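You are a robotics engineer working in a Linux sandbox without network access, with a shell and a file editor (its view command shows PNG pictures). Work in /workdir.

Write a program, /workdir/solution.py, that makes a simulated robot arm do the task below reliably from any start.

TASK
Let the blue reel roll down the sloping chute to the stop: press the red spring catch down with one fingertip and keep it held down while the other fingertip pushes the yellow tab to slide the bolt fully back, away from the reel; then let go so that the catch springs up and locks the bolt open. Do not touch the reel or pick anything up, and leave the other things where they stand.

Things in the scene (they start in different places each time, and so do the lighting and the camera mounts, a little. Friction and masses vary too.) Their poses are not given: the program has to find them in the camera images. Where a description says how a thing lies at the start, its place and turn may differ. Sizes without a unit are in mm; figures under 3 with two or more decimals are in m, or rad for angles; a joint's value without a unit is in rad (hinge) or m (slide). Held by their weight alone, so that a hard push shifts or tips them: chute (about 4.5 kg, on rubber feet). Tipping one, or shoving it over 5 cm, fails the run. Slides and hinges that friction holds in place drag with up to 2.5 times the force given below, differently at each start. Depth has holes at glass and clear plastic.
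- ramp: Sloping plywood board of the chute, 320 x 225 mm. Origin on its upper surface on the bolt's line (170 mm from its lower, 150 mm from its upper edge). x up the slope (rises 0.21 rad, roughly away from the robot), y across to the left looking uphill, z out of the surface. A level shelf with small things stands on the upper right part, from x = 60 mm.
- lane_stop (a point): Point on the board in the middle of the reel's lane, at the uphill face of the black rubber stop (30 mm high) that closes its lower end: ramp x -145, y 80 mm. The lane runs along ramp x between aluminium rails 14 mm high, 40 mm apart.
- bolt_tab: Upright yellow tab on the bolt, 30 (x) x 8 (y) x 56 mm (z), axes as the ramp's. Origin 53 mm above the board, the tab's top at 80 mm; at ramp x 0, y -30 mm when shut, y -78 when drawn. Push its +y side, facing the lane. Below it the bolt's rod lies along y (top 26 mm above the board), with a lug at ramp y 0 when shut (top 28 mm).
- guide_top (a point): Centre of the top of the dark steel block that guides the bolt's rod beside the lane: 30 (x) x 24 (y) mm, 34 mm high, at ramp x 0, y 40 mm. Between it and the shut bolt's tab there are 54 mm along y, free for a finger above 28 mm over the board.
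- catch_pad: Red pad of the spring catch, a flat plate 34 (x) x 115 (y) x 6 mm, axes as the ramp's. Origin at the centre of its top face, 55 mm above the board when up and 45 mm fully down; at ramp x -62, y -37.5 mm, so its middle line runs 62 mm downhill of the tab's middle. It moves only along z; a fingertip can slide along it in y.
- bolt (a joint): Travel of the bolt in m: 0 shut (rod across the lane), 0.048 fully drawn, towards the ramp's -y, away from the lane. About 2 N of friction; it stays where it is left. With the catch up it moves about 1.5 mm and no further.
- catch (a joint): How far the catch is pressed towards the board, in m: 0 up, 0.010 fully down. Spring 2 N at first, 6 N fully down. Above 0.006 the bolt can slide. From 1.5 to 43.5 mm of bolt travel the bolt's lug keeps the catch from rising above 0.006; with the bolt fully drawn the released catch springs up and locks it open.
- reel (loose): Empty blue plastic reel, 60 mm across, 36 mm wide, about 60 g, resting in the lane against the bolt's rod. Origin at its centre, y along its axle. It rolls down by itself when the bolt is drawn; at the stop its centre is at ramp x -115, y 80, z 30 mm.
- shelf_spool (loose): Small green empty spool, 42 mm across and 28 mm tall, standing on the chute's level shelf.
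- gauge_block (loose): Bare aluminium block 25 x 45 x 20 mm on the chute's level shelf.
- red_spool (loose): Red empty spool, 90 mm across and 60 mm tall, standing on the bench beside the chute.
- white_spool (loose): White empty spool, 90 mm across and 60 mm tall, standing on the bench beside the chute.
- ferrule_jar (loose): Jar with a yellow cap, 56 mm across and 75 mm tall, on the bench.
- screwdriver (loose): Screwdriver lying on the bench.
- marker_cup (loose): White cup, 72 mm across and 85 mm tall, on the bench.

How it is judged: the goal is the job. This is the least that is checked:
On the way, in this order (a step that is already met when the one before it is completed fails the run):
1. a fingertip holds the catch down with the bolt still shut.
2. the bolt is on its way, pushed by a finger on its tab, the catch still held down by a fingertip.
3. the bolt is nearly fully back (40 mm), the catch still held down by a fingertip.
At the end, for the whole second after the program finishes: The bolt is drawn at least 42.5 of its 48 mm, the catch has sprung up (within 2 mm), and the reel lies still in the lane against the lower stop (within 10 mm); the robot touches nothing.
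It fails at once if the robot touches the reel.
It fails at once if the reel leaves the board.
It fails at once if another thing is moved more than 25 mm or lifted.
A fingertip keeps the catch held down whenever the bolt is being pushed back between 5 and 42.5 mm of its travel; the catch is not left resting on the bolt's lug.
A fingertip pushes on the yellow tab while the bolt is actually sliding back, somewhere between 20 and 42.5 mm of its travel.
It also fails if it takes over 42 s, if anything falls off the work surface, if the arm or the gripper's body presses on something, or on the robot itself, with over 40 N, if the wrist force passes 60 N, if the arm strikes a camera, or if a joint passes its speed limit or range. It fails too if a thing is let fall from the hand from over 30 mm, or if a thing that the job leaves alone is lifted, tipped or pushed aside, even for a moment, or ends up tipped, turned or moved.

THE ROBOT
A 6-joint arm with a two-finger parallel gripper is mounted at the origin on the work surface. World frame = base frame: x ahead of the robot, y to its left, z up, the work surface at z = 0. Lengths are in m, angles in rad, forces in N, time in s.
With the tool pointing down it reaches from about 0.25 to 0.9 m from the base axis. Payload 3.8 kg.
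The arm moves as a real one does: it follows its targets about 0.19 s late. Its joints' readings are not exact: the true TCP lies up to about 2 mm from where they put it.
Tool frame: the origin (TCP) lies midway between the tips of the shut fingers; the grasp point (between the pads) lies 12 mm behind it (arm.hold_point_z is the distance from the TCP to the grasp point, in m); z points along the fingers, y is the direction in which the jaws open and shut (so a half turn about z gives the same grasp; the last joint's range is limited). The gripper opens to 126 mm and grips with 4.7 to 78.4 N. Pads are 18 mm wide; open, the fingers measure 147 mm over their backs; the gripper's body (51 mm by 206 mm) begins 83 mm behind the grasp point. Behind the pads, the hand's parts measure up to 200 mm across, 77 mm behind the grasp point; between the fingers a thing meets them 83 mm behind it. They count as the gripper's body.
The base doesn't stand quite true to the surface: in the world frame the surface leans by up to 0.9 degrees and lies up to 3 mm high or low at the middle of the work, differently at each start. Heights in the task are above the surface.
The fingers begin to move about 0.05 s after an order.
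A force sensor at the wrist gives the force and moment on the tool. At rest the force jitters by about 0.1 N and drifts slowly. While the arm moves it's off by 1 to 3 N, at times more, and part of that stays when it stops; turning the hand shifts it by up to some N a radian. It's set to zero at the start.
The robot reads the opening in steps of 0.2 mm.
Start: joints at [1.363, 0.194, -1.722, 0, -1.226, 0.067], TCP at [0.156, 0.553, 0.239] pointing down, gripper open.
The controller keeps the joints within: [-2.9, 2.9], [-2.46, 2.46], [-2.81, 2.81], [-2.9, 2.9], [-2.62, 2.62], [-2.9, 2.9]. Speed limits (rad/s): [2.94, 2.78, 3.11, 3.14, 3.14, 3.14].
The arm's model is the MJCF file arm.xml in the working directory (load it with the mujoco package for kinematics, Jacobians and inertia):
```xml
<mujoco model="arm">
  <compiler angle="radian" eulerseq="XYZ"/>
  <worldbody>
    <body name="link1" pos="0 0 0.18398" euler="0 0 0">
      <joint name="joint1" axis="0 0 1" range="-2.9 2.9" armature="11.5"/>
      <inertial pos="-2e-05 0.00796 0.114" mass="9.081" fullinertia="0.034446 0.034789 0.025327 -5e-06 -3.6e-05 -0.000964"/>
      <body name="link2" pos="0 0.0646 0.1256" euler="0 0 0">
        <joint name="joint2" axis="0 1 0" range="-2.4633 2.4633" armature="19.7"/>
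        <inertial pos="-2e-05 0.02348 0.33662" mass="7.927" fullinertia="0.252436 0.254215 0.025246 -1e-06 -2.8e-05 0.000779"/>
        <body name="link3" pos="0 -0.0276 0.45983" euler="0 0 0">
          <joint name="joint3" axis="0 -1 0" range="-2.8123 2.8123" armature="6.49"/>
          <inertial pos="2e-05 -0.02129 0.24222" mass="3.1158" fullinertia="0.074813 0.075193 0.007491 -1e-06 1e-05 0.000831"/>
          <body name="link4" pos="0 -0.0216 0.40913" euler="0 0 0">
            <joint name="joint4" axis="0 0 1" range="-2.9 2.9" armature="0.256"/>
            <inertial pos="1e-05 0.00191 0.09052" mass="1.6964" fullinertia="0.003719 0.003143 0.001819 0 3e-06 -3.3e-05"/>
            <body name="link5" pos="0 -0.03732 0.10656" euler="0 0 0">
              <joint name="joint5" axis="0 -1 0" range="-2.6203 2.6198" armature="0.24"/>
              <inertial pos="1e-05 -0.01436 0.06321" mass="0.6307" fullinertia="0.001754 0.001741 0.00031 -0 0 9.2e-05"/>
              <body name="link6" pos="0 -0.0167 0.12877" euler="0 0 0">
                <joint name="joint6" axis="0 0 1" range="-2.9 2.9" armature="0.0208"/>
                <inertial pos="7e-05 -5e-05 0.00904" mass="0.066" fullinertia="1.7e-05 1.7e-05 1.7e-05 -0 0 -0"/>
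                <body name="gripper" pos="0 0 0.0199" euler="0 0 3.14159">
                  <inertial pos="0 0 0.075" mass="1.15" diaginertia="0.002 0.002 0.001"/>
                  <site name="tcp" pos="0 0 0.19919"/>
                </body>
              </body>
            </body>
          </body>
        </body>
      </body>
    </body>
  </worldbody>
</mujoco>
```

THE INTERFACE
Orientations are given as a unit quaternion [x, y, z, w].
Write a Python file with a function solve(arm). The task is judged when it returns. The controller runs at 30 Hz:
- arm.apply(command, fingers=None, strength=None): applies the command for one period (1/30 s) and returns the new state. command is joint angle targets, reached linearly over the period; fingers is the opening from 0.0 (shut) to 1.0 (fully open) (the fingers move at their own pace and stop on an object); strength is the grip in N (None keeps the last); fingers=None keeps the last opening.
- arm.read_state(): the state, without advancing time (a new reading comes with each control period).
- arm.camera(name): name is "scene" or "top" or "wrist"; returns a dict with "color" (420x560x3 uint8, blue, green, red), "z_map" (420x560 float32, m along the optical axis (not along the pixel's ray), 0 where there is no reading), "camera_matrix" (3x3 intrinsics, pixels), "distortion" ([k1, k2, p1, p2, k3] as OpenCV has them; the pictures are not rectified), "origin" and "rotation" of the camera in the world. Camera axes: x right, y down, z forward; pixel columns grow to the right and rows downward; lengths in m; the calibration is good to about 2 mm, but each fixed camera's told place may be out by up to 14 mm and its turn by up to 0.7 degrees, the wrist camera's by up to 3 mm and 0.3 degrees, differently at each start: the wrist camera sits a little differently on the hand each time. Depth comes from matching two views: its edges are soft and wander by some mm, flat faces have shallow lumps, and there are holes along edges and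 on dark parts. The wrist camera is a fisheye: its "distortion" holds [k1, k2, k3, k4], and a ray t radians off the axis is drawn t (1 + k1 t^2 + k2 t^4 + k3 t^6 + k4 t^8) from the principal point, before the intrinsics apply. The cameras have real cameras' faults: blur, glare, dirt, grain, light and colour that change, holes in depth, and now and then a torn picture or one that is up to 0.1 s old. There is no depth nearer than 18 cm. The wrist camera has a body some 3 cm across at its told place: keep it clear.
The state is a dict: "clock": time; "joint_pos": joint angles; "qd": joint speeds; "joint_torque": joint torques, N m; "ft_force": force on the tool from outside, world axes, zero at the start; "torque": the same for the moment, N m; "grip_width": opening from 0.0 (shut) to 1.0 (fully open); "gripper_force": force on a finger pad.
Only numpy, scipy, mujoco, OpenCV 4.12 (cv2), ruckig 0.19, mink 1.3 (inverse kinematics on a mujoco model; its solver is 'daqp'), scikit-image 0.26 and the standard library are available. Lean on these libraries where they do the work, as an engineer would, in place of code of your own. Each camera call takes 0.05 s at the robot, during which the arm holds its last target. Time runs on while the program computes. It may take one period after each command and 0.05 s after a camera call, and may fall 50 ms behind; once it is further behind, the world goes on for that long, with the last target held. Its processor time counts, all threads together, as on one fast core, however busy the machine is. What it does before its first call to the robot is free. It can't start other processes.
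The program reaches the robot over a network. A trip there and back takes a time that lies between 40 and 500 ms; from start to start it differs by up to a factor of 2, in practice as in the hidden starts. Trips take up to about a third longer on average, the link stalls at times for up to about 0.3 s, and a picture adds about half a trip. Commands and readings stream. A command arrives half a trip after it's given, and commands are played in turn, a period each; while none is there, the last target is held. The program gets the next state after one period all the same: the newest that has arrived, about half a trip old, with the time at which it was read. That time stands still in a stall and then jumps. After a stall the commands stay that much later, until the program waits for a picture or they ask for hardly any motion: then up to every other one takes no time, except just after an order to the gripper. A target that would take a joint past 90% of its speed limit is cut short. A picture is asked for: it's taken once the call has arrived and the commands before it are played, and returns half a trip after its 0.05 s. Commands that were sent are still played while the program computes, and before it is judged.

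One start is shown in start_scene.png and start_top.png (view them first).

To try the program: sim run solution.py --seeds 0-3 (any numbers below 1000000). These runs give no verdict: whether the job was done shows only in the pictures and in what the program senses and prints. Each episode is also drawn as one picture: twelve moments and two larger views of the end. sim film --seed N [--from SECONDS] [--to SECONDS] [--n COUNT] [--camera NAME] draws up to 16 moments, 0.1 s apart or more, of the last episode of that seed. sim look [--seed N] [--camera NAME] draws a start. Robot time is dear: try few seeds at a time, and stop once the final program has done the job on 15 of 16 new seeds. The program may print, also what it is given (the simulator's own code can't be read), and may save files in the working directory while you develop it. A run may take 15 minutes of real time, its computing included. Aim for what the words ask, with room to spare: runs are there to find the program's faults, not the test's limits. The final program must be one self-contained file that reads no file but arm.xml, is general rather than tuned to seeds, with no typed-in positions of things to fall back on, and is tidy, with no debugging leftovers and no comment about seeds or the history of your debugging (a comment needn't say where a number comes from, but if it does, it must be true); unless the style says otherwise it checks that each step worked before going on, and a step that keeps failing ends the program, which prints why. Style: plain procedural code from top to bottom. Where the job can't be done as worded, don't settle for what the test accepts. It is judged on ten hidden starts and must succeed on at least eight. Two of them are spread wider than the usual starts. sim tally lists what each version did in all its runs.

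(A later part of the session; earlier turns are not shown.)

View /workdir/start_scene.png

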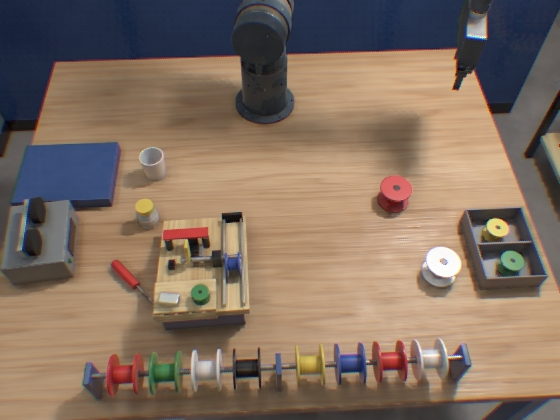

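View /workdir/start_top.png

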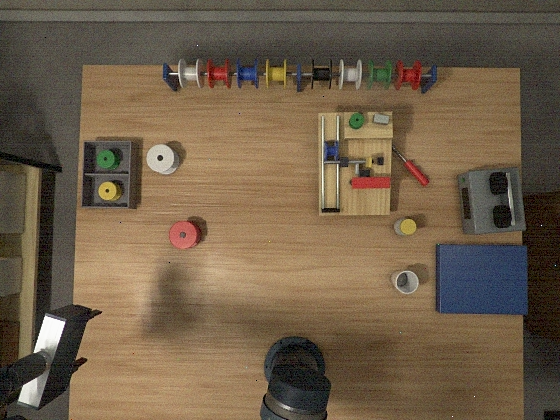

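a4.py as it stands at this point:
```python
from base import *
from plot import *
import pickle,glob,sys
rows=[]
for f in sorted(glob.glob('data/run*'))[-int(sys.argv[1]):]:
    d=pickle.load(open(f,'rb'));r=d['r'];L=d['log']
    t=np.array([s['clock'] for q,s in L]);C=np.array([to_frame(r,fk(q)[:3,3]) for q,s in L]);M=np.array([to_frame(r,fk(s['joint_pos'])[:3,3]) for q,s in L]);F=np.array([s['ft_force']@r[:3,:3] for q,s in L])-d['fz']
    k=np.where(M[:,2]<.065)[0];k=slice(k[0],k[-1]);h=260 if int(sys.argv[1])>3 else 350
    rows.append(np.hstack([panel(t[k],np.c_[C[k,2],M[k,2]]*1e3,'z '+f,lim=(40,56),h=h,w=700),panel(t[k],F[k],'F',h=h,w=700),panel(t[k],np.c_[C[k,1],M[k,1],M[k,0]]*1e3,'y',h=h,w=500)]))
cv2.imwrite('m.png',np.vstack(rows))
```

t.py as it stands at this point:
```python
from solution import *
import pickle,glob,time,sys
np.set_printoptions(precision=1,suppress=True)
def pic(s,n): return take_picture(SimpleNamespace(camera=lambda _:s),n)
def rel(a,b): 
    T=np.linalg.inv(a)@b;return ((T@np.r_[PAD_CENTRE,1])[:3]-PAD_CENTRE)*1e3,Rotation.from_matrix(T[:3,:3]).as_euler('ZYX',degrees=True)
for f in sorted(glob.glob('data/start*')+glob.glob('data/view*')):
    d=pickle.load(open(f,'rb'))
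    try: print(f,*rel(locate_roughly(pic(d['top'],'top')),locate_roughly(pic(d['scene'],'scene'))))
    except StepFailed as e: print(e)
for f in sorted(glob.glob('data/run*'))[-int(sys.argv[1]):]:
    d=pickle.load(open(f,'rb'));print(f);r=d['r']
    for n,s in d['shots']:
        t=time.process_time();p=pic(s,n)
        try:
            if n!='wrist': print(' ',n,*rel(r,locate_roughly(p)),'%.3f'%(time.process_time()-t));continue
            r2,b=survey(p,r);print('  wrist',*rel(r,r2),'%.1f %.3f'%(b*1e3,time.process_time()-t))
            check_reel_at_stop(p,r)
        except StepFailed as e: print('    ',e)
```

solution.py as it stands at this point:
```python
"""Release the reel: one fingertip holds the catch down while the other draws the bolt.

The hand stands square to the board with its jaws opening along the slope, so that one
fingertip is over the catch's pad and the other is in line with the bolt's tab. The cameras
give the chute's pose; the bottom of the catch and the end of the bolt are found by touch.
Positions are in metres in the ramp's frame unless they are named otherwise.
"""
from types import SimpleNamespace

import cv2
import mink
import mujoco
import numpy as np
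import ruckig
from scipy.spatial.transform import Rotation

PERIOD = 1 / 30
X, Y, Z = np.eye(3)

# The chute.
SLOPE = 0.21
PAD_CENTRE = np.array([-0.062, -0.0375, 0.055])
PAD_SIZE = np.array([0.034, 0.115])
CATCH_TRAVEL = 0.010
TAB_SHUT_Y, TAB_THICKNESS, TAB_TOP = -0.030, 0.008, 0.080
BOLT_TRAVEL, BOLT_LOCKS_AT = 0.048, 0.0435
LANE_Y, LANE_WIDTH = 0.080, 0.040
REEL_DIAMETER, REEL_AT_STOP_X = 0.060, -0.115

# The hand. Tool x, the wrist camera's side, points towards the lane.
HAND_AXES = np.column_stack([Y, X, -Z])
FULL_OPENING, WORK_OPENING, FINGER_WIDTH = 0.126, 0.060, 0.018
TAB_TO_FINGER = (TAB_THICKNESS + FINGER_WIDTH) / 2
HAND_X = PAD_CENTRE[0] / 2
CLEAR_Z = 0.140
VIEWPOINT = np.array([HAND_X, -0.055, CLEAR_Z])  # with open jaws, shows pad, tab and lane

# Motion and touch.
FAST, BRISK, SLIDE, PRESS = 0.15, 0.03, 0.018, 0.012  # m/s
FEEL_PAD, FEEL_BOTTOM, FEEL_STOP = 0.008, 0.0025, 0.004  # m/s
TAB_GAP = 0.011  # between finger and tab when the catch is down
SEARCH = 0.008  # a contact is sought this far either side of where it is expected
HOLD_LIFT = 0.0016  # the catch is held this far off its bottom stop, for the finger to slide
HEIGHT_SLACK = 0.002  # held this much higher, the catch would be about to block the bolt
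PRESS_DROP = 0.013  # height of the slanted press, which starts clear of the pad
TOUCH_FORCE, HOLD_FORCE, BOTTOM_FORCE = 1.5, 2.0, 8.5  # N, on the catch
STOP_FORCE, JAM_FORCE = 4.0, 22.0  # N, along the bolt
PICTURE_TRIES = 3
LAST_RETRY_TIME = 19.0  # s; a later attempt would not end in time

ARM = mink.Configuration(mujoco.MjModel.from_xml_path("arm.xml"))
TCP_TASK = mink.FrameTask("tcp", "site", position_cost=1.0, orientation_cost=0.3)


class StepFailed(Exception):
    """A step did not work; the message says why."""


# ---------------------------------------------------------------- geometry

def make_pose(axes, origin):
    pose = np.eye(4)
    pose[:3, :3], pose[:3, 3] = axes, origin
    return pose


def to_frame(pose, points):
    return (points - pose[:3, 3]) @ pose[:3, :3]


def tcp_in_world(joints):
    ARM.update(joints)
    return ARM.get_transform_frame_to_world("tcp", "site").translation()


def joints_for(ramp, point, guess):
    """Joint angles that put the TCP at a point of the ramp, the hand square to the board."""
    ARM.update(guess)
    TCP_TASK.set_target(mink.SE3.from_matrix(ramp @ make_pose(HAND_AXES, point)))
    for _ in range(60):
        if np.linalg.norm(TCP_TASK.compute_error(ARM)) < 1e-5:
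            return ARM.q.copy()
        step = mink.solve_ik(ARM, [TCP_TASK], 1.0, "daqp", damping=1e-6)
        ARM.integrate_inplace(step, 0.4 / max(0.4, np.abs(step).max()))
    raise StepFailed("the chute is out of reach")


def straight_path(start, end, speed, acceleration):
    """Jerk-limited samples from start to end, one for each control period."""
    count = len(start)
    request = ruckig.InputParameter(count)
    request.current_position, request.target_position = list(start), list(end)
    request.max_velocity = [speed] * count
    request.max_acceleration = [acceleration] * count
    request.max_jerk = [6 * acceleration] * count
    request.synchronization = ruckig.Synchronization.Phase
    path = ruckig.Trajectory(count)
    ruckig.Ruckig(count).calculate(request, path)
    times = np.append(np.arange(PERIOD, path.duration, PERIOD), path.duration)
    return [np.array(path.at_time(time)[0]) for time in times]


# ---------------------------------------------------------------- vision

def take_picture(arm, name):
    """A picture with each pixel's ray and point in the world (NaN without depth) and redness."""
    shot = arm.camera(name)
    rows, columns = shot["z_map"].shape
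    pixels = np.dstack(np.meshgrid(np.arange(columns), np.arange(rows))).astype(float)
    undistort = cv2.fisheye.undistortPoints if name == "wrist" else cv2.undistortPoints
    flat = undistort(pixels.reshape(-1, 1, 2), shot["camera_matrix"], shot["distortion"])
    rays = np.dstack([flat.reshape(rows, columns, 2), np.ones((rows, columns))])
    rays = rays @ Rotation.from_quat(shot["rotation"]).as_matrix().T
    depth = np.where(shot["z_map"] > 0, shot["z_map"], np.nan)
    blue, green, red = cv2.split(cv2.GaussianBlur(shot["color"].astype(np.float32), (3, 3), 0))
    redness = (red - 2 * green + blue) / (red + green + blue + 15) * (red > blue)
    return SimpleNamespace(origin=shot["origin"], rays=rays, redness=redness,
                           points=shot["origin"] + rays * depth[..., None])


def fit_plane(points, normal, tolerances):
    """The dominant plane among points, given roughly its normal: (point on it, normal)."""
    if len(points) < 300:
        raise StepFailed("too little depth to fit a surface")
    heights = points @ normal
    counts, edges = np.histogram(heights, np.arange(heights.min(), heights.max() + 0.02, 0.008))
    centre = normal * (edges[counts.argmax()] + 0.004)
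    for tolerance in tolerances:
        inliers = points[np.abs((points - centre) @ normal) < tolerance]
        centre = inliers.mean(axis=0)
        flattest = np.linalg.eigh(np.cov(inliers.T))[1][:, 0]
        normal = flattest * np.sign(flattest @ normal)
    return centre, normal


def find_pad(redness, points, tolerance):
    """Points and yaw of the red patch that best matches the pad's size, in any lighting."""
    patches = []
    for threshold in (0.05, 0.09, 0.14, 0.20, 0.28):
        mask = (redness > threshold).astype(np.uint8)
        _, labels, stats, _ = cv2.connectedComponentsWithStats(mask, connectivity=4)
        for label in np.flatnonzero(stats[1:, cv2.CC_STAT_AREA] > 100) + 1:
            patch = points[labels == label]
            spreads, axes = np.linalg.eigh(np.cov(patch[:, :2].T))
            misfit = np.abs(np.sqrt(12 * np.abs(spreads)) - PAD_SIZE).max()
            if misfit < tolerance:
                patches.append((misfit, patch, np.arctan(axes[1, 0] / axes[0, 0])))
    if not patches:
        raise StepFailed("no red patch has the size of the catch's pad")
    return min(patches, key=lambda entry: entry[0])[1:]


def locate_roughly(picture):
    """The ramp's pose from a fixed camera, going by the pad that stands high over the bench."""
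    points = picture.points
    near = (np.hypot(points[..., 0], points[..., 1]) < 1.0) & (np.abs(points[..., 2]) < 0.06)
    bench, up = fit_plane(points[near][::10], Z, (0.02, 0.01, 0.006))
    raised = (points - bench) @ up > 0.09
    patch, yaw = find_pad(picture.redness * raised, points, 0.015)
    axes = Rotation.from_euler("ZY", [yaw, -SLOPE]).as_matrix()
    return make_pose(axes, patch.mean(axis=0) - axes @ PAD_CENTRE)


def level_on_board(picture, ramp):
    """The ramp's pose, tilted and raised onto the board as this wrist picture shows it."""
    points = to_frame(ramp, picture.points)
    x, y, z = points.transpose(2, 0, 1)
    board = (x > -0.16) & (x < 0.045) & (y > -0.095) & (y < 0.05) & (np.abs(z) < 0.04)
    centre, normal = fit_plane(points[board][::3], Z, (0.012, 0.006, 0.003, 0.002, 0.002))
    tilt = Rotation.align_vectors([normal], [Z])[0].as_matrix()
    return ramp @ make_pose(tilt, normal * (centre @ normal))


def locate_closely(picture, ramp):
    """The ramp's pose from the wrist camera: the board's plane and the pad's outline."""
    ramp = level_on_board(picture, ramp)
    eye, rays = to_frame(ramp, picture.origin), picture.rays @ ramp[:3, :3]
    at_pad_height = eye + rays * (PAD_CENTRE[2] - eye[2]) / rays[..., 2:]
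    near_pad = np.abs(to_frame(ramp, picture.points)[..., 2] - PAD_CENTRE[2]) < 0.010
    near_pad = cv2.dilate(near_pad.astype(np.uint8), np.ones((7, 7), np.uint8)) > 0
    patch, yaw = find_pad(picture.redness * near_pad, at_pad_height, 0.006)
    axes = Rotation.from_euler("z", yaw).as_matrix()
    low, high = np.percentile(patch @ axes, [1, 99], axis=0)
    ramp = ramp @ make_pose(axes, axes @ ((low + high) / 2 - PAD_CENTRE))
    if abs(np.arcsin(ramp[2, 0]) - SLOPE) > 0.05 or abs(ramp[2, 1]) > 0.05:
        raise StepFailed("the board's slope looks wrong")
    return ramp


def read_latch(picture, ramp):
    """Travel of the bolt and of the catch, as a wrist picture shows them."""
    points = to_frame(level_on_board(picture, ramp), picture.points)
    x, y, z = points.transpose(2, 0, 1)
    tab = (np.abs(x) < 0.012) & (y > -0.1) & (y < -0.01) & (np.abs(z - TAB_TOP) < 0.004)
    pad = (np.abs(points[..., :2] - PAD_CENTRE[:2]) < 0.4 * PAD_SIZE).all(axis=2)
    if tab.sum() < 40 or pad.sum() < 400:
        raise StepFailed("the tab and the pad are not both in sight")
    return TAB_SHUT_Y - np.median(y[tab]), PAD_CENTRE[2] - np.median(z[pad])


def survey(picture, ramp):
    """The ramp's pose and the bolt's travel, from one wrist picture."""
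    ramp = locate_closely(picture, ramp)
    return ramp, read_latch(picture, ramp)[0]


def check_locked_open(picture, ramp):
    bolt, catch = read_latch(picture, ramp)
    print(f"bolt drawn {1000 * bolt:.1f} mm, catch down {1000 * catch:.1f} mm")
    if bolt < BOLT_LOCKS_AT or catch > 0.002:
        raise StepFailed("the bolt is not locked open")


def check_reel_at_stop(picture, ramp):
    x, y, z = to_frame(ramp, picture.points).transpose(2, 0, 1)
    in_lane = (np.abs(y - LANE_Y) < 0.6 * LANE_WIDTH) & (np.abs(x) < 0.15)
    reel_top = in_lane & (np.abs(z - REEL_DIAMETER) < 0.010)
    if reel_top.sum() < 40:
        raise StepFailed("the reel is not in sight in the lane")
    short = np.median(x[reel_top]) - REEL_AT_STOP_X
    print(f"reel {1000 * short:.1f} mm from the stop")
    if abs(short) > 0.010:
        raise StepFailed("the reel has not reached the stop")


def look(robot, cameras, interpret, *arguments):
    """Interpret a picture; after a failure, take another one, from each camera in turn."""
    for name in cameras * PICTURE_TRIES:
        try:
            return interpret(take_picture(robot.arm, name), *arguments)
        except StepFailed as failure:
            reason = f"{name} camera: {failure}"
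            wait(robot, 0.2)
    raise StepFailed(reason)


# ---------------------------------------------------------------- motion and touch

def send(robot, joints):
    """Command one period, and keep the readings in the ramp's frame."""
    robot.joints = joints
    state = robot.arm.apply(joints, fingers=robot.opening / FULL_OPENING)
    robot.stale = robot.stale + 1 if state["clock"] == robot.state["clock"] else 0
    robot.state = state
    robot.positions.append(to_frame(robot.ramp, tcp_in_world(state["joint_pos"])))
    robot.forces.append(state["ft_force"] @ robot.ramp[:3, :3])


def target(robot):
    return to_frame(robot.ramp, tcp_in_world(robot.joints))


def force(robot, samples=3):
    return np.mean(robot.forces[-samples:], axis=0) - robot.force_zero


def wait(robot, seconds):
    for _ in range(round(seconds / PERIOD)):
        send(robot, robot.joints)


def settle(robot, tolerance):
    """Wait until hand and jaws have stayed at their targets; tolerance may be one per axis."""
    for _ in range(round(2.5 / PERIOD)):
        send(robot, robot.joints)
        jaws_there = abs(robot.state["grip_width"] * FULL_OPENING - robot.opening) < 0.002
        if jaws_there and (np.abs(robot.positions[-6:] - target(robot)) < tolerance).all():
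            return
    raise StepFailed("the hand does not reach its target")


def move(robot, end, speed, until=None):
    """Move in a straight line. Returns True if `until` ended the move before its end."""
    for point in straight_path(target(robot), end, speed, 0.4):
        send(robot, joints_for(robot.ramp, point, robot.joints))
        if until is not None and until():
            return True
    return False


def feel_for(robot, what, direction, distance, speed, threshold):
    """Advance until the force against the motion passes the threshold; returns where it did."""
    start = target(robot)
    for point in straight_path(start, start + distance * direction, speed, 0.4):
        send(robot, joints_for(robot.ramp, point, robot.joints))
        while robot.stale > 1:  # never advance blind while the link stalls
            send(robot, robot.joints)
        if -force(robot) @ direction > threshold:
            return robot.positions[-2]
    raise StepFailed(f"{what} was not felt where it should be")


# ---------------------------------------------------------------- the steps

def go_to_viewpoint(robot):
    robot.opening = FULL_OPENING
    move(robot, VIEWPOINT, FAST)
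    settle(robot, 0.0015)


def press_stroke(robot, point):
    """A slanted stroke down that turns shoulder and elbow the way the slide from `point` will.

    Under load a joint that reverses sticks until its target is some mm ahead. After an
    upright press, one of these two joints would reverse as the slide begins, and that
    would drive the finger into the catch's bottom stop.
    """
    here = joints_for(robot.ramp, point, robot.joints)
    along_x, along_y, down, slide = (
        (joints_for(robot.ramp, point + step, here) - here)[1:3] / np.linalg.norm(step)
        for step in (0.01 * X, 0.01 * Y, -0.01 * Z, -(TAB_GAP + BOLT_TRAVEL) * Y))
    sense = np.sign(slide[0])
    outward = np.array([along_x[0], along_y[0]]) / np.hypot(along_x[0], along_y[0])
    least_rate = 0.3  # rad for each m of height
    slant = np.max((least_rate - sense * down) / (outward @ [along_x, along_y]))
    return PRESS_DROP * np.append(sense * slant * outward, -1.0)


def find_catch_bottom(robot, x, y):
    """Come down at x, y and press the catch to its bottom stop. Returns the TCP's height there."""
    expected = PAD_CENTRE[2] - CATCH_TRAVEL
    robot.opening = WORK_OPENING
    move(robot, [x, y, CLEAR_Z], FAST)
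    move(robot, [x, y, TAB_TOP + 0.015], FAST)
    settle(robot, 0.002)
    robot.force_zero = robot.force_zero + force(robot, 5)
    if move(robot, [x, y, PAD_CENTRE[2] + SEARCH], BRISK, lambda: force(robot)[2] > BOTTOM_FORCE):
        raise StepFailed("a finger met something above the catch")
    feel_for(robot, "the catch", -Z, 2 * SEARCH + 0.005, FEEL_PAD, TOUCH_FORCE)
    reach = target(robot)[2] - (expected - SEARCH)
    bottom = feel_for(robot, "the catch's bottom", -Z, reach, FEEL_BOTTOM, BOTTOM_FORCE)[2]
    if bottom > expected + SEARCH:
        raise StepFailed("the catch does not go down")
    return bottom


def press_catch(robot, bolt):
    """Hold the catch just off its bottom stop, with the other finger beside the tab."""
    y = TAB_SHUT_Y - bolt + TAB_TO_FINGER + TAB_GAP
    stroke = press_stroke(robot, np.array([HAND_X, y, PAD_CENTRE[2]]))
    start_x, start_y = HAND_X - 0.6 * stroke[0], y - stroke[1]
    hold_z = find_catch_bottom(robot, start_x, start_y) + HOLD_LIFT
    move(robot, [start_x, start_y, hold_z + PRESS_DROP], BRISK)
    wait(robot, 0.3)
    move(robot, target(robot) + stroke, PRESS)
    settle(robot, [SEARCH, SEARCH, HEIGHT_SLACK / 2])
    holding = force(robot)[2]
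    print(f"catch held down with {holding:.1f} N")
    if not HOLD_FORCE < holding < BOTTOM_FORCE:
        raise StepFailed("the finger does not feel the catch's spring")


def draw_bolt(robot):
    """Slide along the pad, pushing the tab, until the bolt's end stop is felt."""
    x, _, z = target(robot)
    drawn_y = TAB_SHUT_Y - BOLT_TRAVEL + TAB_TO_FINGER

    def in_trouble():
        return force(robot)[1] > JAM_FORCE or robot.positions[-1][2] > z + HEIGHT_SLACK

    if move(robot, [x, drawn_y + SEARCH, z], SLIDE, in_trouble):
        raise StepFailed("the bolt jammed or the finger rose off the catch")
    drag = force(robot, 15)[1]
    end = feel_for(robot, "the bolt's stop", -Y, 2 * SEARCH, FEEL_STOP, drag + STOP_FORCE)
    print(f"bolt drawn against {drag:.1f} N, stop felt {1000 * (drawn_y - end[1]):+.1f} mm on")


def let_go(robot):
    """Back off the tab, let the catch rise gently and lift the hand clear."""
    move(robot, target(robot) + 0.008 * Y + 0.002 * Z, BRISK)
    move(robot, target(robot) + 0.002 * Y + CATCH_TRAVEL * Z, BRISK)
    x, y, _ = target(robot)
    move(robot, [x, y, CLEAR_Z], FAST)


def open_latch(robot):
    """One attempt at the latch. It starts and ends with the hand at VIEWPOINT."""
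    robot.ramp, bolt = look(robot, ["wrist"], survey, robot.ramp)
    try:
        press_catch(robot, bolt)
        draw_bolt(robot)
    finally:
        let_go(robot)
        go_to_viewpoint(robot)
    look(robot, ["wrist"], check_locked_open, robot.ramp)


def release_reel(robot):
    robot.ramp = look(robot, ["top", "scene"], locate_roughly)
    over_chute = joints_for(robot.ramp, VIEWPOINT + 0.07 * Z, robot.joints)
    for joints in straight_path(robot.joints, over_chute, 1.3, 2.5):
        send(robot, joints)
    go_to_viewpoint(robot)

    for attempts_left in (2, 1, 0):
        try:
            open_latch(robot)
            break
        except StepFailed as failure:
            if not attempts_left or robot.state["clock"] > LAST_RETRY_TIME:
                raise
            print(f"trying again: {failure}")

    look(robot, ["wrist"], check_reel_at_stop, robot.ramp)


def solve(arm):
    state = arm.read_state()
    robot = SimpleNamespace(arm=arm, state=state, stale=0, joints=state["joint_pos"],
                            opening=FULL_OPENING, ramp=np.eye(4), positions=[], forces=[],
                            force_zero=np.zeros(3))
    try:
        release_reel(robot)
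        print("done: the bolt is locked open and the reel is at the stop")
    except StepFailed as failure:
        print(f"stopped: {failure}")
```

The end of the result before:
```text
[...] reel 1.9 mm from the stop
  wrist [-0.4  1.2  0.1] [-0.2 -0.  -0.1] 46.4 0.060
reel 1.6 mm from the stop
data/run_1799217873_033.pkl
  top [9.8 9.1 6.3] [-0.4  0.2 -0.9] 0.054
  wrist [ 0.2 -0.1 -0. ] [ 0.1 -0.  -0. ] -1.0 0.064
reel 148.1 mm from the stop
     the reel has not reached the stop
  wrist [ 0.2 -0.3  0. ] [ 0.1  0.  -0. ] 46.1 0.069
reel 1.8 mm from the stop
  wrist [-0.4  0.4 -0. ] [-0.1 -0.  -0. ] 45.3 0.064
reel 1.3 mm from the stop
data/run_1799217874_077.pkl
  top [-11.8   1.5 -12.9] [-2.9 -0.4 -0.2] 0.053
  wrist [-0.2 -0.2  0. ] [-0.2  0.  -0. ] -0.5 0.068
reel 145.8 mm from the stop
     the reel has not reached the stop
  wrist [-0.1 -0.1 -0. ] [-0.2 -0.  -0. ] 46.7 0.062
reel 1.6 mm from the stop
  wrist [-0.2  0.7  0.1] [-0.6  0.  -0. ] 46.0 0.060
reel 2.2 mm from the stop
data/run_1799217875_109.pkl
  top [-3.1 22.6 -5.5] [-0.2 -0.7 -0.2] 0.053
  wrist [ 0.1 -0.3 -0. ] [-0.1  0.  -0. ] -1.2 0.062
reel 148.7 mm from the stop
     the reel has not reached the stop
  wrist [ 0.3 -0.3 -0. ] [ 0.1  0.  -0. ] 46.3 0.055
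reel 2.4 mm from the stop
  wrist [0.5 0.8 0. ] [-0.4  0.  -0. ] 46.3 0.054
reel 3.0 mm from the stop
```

```bash
cd /workdir; cat > t2.py <<'E'
from solution import *
import pickle,glob
def pic(s,n): return take_picture(SimpleNamespace(camera=lambda _:s),n)
rows=[]
for f,n in (('data/start_1799217113167.pkl','scene'),('data/view_1799217210662.pkl','top')):
    s=pickle.load(open(f,'rb'))[n];p=pic(s,n)
    r=locate_roughly(p);c=np.nanargmin(np.linalg.norm(p.points-r[:3,3],axis=2));v,u=divmod(c,560)
    a=np.hstack([x[max(v-80,0):v+80,u-80:u+80] for x in (s['color'],cv2.applyColorMap(np.clip((p.redness+.1)*500,0,255).astype('u1'),cv2.COLORMAP_TURBO),cv2.applyColorMap(np.clip(np.nan_to_num(p.points[...,2])*1400,0,255).astype('u1'),cv2.COLORMAP_TURBO))])
    rows.append(cv2.resize(a,None,fx=3,fy=3,interpolation=0))
cv2.imwrite('m.png',np.vstack(rows))
E
python3 t2.py
```

View /workdir/m.png

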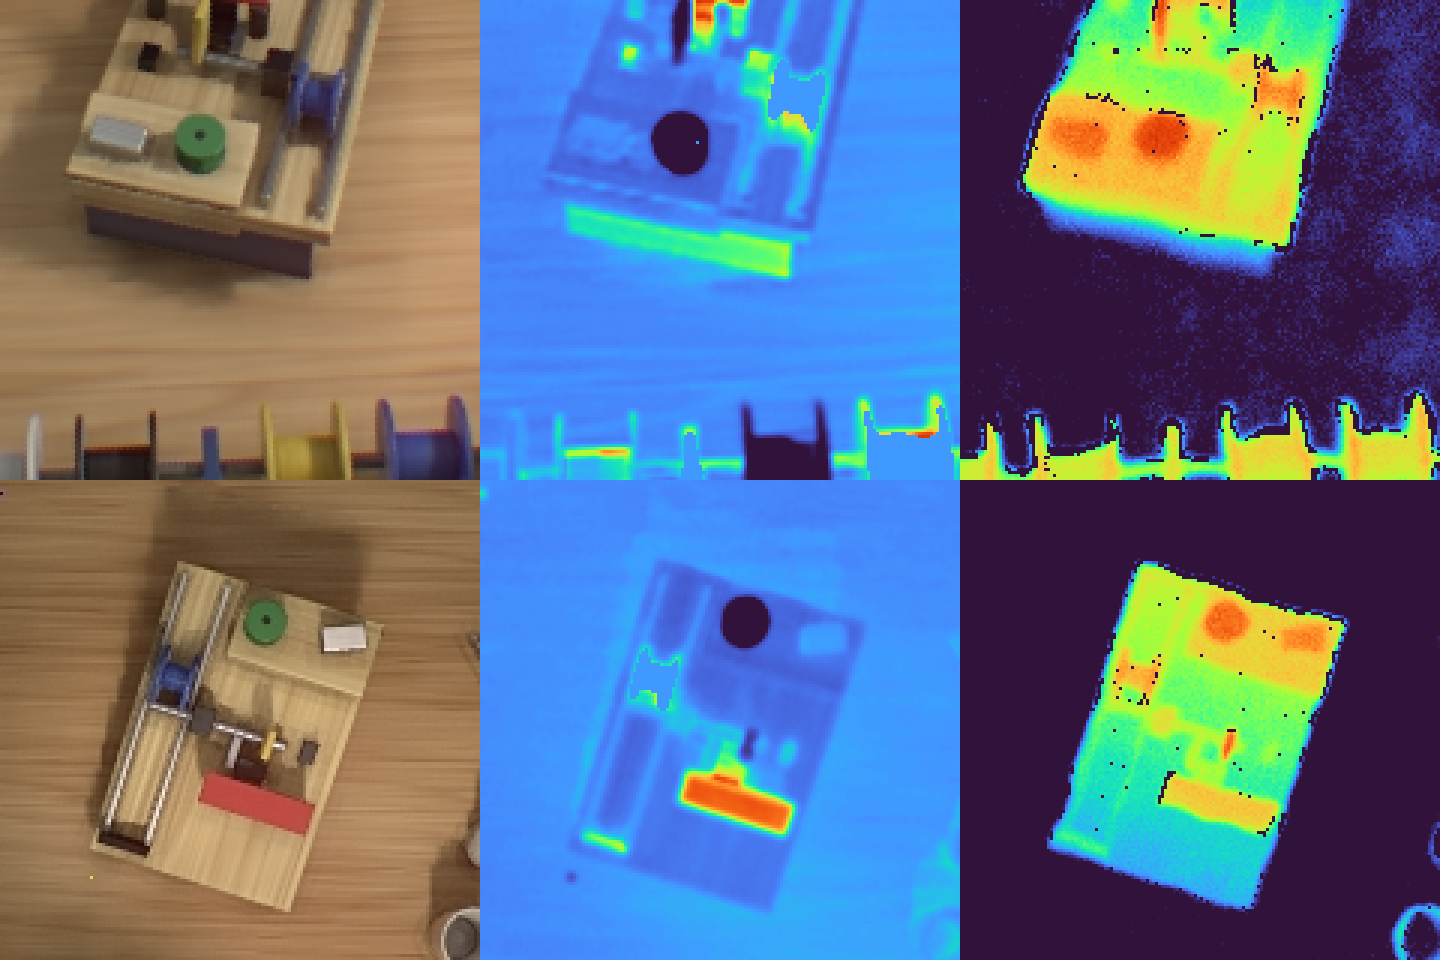

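```bash
cd /workdir; python3 - <<'E'
s=open('solution.py').read()
def rep(a,b):
    global s
    assert a in s,a
    s=s.replace(a,b)
rep("    redness = (red - 2 * green + blue) / (red + green + blue + 15) * (red > blue)","    # The constant plays down dark pixels: dark steel mirrors the pad's red.\n    redness = (red - 2 * green + blue) / (red + green + blue + 150) * (red > blue)")
rep("(0.05, 0.09, 0.14, 0.20, 0.28)","(0.04, 0.07, 0.10, 0.14, 0.18, 0.22)")
rep('''    return make_pose(axes, patch.mean(axis=0) - axes @ PAD_CENTRE)
''','''    ramp = make_pose(axes, patch.mean(axis=0) - axes @ PAD_CENTRE)
    heights = points_over_board(picture, ramp)[:, 2]
    if len(heights) == 0 or np.mean(np.abs(heights) < 0.012) < 0.5:
        raise StepFailed("the red patch has no sloping board under it")
    return ramp
''')
rep('''def locate_roughly''','''def points_over_board(picture, ramp):
    """The picture's points over the part of the board that is clear of lane and shelf."""
    points = to_frame(ramp, picture.points)
    x, y, _ = points.transpose(2, 0, 1)
    return points[(x > -0.16) & (x < 0.045) & (y > -0.095) & (y < 0.05)]


def locate_roughly''')
rep('''    points = to_frame(ramp, picture.points)
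    x, y, z = points.transpose(2, 0, 1)
    board = (x > -0.16) & (x < 0.045) & (y > -0.095) & (y < 0.05) & (np.abs(z) < 0.04)
    centre, normal = fit_plane(points[board][::3], Z,''','''    points = points_over_board(picture, ramp)[::3]
    board = points[np.abs(points[:, 2]) < 0.045]
    centre, normal = fit_plane(board, Z,''')
rep("BOLT_TRAVEL, BOLT_LOCKS_AT = 0.048, 0.0435","BOLT_TRAVEL, BOLT_OPEN = 0.048, 0.0425")
rep("BOLT_LOCKS_AT","BOLT_OPEN")
open('solution.py','w').write(s)
E
python3 t.py 1 | head -8; cat > t3.py <<'E'
from solution import *
import pickle,glob,collections
np.set_printoptions(precision=1,suppress=True)
def pic(s,n): return take_picture(SimpleNamespace(camera=lambda _:s),n)
def rel(a,b): 
    T=np.linalg.inv(a)@b;return np.abs(np.r_[((T@np.r_[PAD_CENTRE,1])[:3]-PAD_CENTRE)*1e3,Rotation.from_matrix(T[:3,:3]).as_euler('ZYX',degrees=True)[0]])
S=[]
for f in sorted(glob.glob('data/start*')+glob.glob('data/view*')):
    d=pickle.load(open(f,'rb'));r=locate_roughly(pic(d['top'],'top'));S+=[(n,d[n],r) for n in('top','scene')]
for f in sorted(glob.glob('data/run*'))[-7:]:
    d=pickle.load(open(f,'rb'));S+=[(n,s,d['r']) for n,s in d['shots'][:2]]
rng=np.random.default_rng(0)
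for name,fn in dict(plain=lambda c:c,dim=lambda c:c*.45,glare=lambda c:c*.55+110,bright=lambda c:c*1.7,warm=lambda c:c*[.8,.95,1.2],cool=lambda c:c*[1.25,1,.8],magenta=lambda c:c*[1.08,.9,1.08],green=lambda c:c*[.9,1.12,.9]).items():
    R=collections.defaultdict(list);bad=collections.Counter()
    for n,s,r in S:
        p=pic(dict(s,color=np.clip(fn(s['color'].astype(float))+rng.normal(0,3,s['color'].shape),0,255).astype('u1')),n)
        try: R[n].append(rel(r,survey(p,r@make_pose(Rotation.from_rotvec(rng.uniform(-.03,.03,3)).as_matrix(),rng.uniform(-.025,.025,3)))[0] if n=='wrist' else locate_roughly(p)))
        except StepFailed as e: bad[n,str(e)[:12]]+=1
    print(name,{n:np.max(v,0) for n,v in R.items()},dict(bad))
E
python3 t3.py
```

```text
the red patch has no sloping board under it
data/start_1799217113270.pkl [  7.6 -19.3  -6.2] [ 0.6 -0.   0.1]
the red patch has no sloping board under it
data/view_1799217210500.pkl [-0.1 -8.8 12.6] [-0.6 -0.  -0.1]
data/view_1799217210662.pkl [ 4.2 -4.1 22.8] [ 1.5 -0.   0.3]
data/view_1799217210703.pkl [ -3.8   6.9 -14. ] [ 1.3 -0.   0.3]
data/run_1799217875_109.pkl
  top [-3.2 22.8 -5.1] [-0.1 -0.7 -0.2] 0.056
plain {'top': array([13. , 22.5, 14.1,  2.3]), 'scene': array([17.8, 19.7, 22.7,  1.7]), 'wrist': array([0.3, 0.3, 0. , 0.2])} {('scene', 'the red patc'): 1}
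dim {'top': array([13.8, 22.5, 11.1,  1.3]), 'scene': array([19.7, 19.9, 22.9,  1.9]), 'wrist': array([0.3, 0.4, 0. , 0.2])} {}
glare {'top': array([13.5, 23.2, 13. ,  1.5]), 'scene': array([20. , 19.9, 22.7,  1.9]), 'wrist': array([0.3, 0.4, 0.1, 0.1])} {}
bright {'top': array([10.5, 22.4, 15. ,  4. ]), 'scene': array([ 7.6, 19.6, 13.7,  1.3]), 'wrist': array([0.3, 0.4, 0.1, 0.3])} {('scene', 'the red patc'): 3}
warm {'top': array([12.2, 22.3, 14.6,  2.5]), 'scene': array([19.6, 19.6, 22.8,  1.6]), 'wrist': array([0.4, 0.4, 0. , 0.3])} {('scene', 'the red patc'): 1, ('top', 'the red patc'): 1}
cool {'top': array([12.9, 22.6, 12.3,  2. ]), 'scene': array([19.3, 19.7, 22.4,  1.6]), 'wrist': array([0.2, 0.2, 0. , 0.2])} {}
magenta {'top': array([13.3, 22.4, 13.1,  2.2]), 'scene': array([19.6, 19.7, 23. ,  1.8]), 'wrist': array([0.4, 0.6, 0. , 0.3])} {('scene', 'the red patc'): 1}
green {'top': array([12.4, 23. , 13.1,  2.7]), 'scene': array([18.8, 19.7, 15.1,  1.8]), 'wrist': array([0.2, 0.2, 0. , 0.1])} {('scene', 'no red patch'): 1, ('wrist', 'no red patch'): 2}
```

```bash
cd /workdir; python3 - <<'E'
s=open('solution.py').read()
def between(a,b,new):
    global s
    i=s.index(a);j=s.index(b,i);s=s[:i]+new+s[j:]
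def rep(a,b):
    global s
    assert a in s,a
    s=s.replace(a,b)
rep("(red + green + blue + 150) * (red > blue)","(red + green + blue + 150)\n    redness = (redness - np.median(redness)) * (red > blue)")
rep("def find_pad(","def pad_candidates(")
rep("Points and yaw of the red patch that best matches the pad's size, in any lighting.","Points and yaw of each red patch that has the pad's size, the best match first.")
rep("return min(patches, key=lambda entry: entry[0])[1:]","return [entry[1:] for entry in sorted(patches, key=lambda entry: entry[0])]")
rep("(0.04, 0.07, 0.10,","(0.03, 0.05, 0.07, 0.10,")
between("    patch, yaw = find_pad(picture.redness * raised","def level_on_board",'''    for patch, yaw in pad_candidates(picture.redness * raised, points, 0.015):
        axes = Rotation.from_euler("ZY", [yaw, -SLOPE]).as_matrix()
        ramp = make_pose(axes, patch.mean(axis=0) - axes @ PAD_CENTRE)
        heights = points_over_board(picture, ramp)[:, 2]
        if np.sum(np.abs(heights) < 0.015) > 0.5 * len(heights):
            return ramp
    raise StepFailed("no red patch has a sloping board under it")


''')
rep("find_pad(picture.redness * near_pad, at_pad_height, 0.006)","pad_candidates(picture.redness * near_pad, at_pad_height, 0.006)[0]")
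open('solution.py','w').write(s)
E
python3 t3.py; cat solution.py tail.py > dev.py; sim run dev.py --seeds 10-13; python3 a4.py 4; python3 t.py 4 | grep -A12 run_
```

View /workdir/m.png

```text
plain {'top': array([12.9, 22.5, 12. ,  2.4]), 'scene': array([19.7, 19.3, 22.4,  3.3]), 'wrist': array([0.3, 0.4, 0. , 0.4])} {}
dim {'top': array([13.4, 22.5, 13.7,  1.6]), 'scene': array([20. , 19.6, 23.6,  3. ]), 'wrist': array([0.3, 0.3, 0. , 0.3])} {}
glare {'top': array([13.7, 22.5, 14.3,  1.9]), 'scene': array([20.3, 19.7, 22.5,  2.9]), 'wrist': array([0.4, 0.3, 0.1, 0.2])} {}
bright {'top': array([11.4, 22.5, 15.7,  4.2]), 'scene': array([19.4, 19.2, 13.5,  2.9]), 'wrist': array([0.3, 0.4, 0.1, 0.4])} {('scene', 'no red patch'): 1}
warm {'top': array([12.9, 22.3, 14.2,  2.6]), 'scene': array([19.9, 19.5, 22.3,  2.9]), 'wrist': array([0.4, 0.3, 0. , 0.3])} {}
cool {'top': array([12.7, 22.3, 13.3,  2.2]), 'scene': array([19.6, 19.2, 22.7,  2.9]), 'wrist': array([0.2, 0.3, 0. , 0.2])} {}
magenta {'top': array([13.2, 22.4, 13.6,  2.2]), 'scene': array([19.9, 19.2, 22.5,  2.8]), 'wrist': array([0.5, 0.6, 0. , 0.3])} {}
green {'top': array([12.4, 23.1, 13. ,  2.8]), 'scene': array([19.2, 19.5, 22.8,  2.4]), 'wrist': array([0.5, 0.3, 0. , 0.5])} {}
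seed 10: ran (24.82 s, 0.06 s of it while the program computed)
  peaks (forces smoothed over 0.04 s; joint_speed as a share of its limit): {'wrist_N': 20.85, 'joint_speed': 0.44}
  printed:
    catch held down with 4.0 N
    bolt drawn against 8.5 N, stop felt -1.3 mm on
    bolt drawn 46.2 mm, catch down 0.2 mm
    reel 1.7 mm from the stop
    done: the bolt is locked open and the reel is at the stop
    data/run_1799218093_076.pkl
seed 11: ran (23.77 s, 0.05 s of it while the program computed)
  peaks (forces smoothed over 0.04 s; joint_speed as a share of its limit): {'wrist_N': 18.36, 'joint_speed': 0.43}
  printed:
    catch held down with 4.3 N
    bolt drawn against 9.4 N, stop felt -1.9 mm on
    bolt drawn 46.3 mm, catch down 0.2 mm
    reel 1.4 mm from the stop
    done: the bolt is locked open and the reel is at the stop
    data/run_1799218091_093.pkl
seed 12: ran (24.67 s, 0.05 s of it while the program computed)
  peaks (forces smoothed over 0.04 s; joint_speed as a share of its limit): {'wrist_N': 19.48, 'joint_speed': 0.44}
  printed:
    catch held down with 4.7 N
    bolt drawn against 9.1 N, stop felt +1.8 mm on
    bolt drawn 45.8 mm, catch down 0.4 mm
    reel 1.8 mm from the stop
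    done: the bolt is locked open and the reel is at the stop
    data/run_1799218092_098.pkl
seed 13: ran (25.5 s)
  peaks (forces smoothed over 0.04 s; joint_speed as a share of its limit): {'wrist_N': 17.76, 'joint_speed': 0.42}
  printed:
    catch held down with 4.3 N
    bolt drawn against 7.3 N, stop felt +0.7 mm on
    bolt drawn 46.3 mm, catch down 0.1 mm
    reel 2.3 mm from the stop
    done: the bolt is locked open and the reel is at the stop
    data/run_1799218092_058.pkl
seed 10 drawn, picture: /workdir/pics/film_23_10.png
seed 11 drawn, picture: /workdir/pics/film_23_11.png
seed 12 drawn, picture: /workdir/pics/film_23_12.png
seed 13 drawn, picture: /workdir/pics/film_23_13.png
4 run
data/run_1799218091_093.pkl
  top [-15.4  -2.    2.2] [0.3 0.7 0.1] 0.059
  wrist [-0. -0. -0.] [-0.  0.  0.] -1.1 0.076
reel 147.4 mm from the stop
     the reel has not reached the stop
  wrist [ 0.1 -0.5 -0.1] [0.3 0.  0. ] 46.2 0.067
reel 1.8 mm from the stop
  wrist [ 0.1 -0.4 -0.1] [ 0.2  0.  -0. ] 46.4 0.065
reel 1.4 mm from the stop
data/run_1799218092_058.pkl
  top [ 7.3 10.3 -0. ] [ 0.5 -0.3 -0.4] 0.060
  wrist [0. 0. 0.] [ 0.  0. -0.] -1.2 0.068
reel 146.2 mm from the stop
     the reel has not reached the stop
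  wrist [ 0.  -0.2  0.1] [ 0.1  0.  -0. ] 46.1 0.070
reel 2.3 mm from the stop
  wrist [-0.  -0.2  0.1] [ 0.1 -0.  -0. ] 46.4 0.073
reel 2.3 mm from the stop
data/run_1799218092_098.pkl
  top [-2.6  7.9 -9.5] [-0.9  0.6 -0. ] 0.060
  wrist [-0. -0. -0.] [-0.  0.  0.] -1.1 0.077
reel 147.4 mm from the stop
     the reel has not reached the stop
  wrist [ 0.  -0.2  0. ] [-0.  0. -0.] 45.6 0.076
reel 1.3 mm from the stop
  wrist [ 0.  -0.2  0. ] [-0. -0.  0.] 45.6 0.072
reel 1.8 mm from the stop
data/run_1799218093_076.pkl
  top [-0.9  4.  -7.6] [-1.6 -0.7 -0.6] 0.073
  wrist [-0. -0. -0.] [-0. -0.  0.] -1.2 0.089
reel 147.0 mm from the stop
     the reel has not reached the stop
  wrist [ 0.  -0.5  0. ] [ 0.1 -0.   0. ] 45.7 0.072
reel 1.1 mm from the stop
  wrist [ 0.  -0.4  0. ] [ 0.1 -0.  -0. ] 45.8 0.073
reel 1.7 mm from the stop
```

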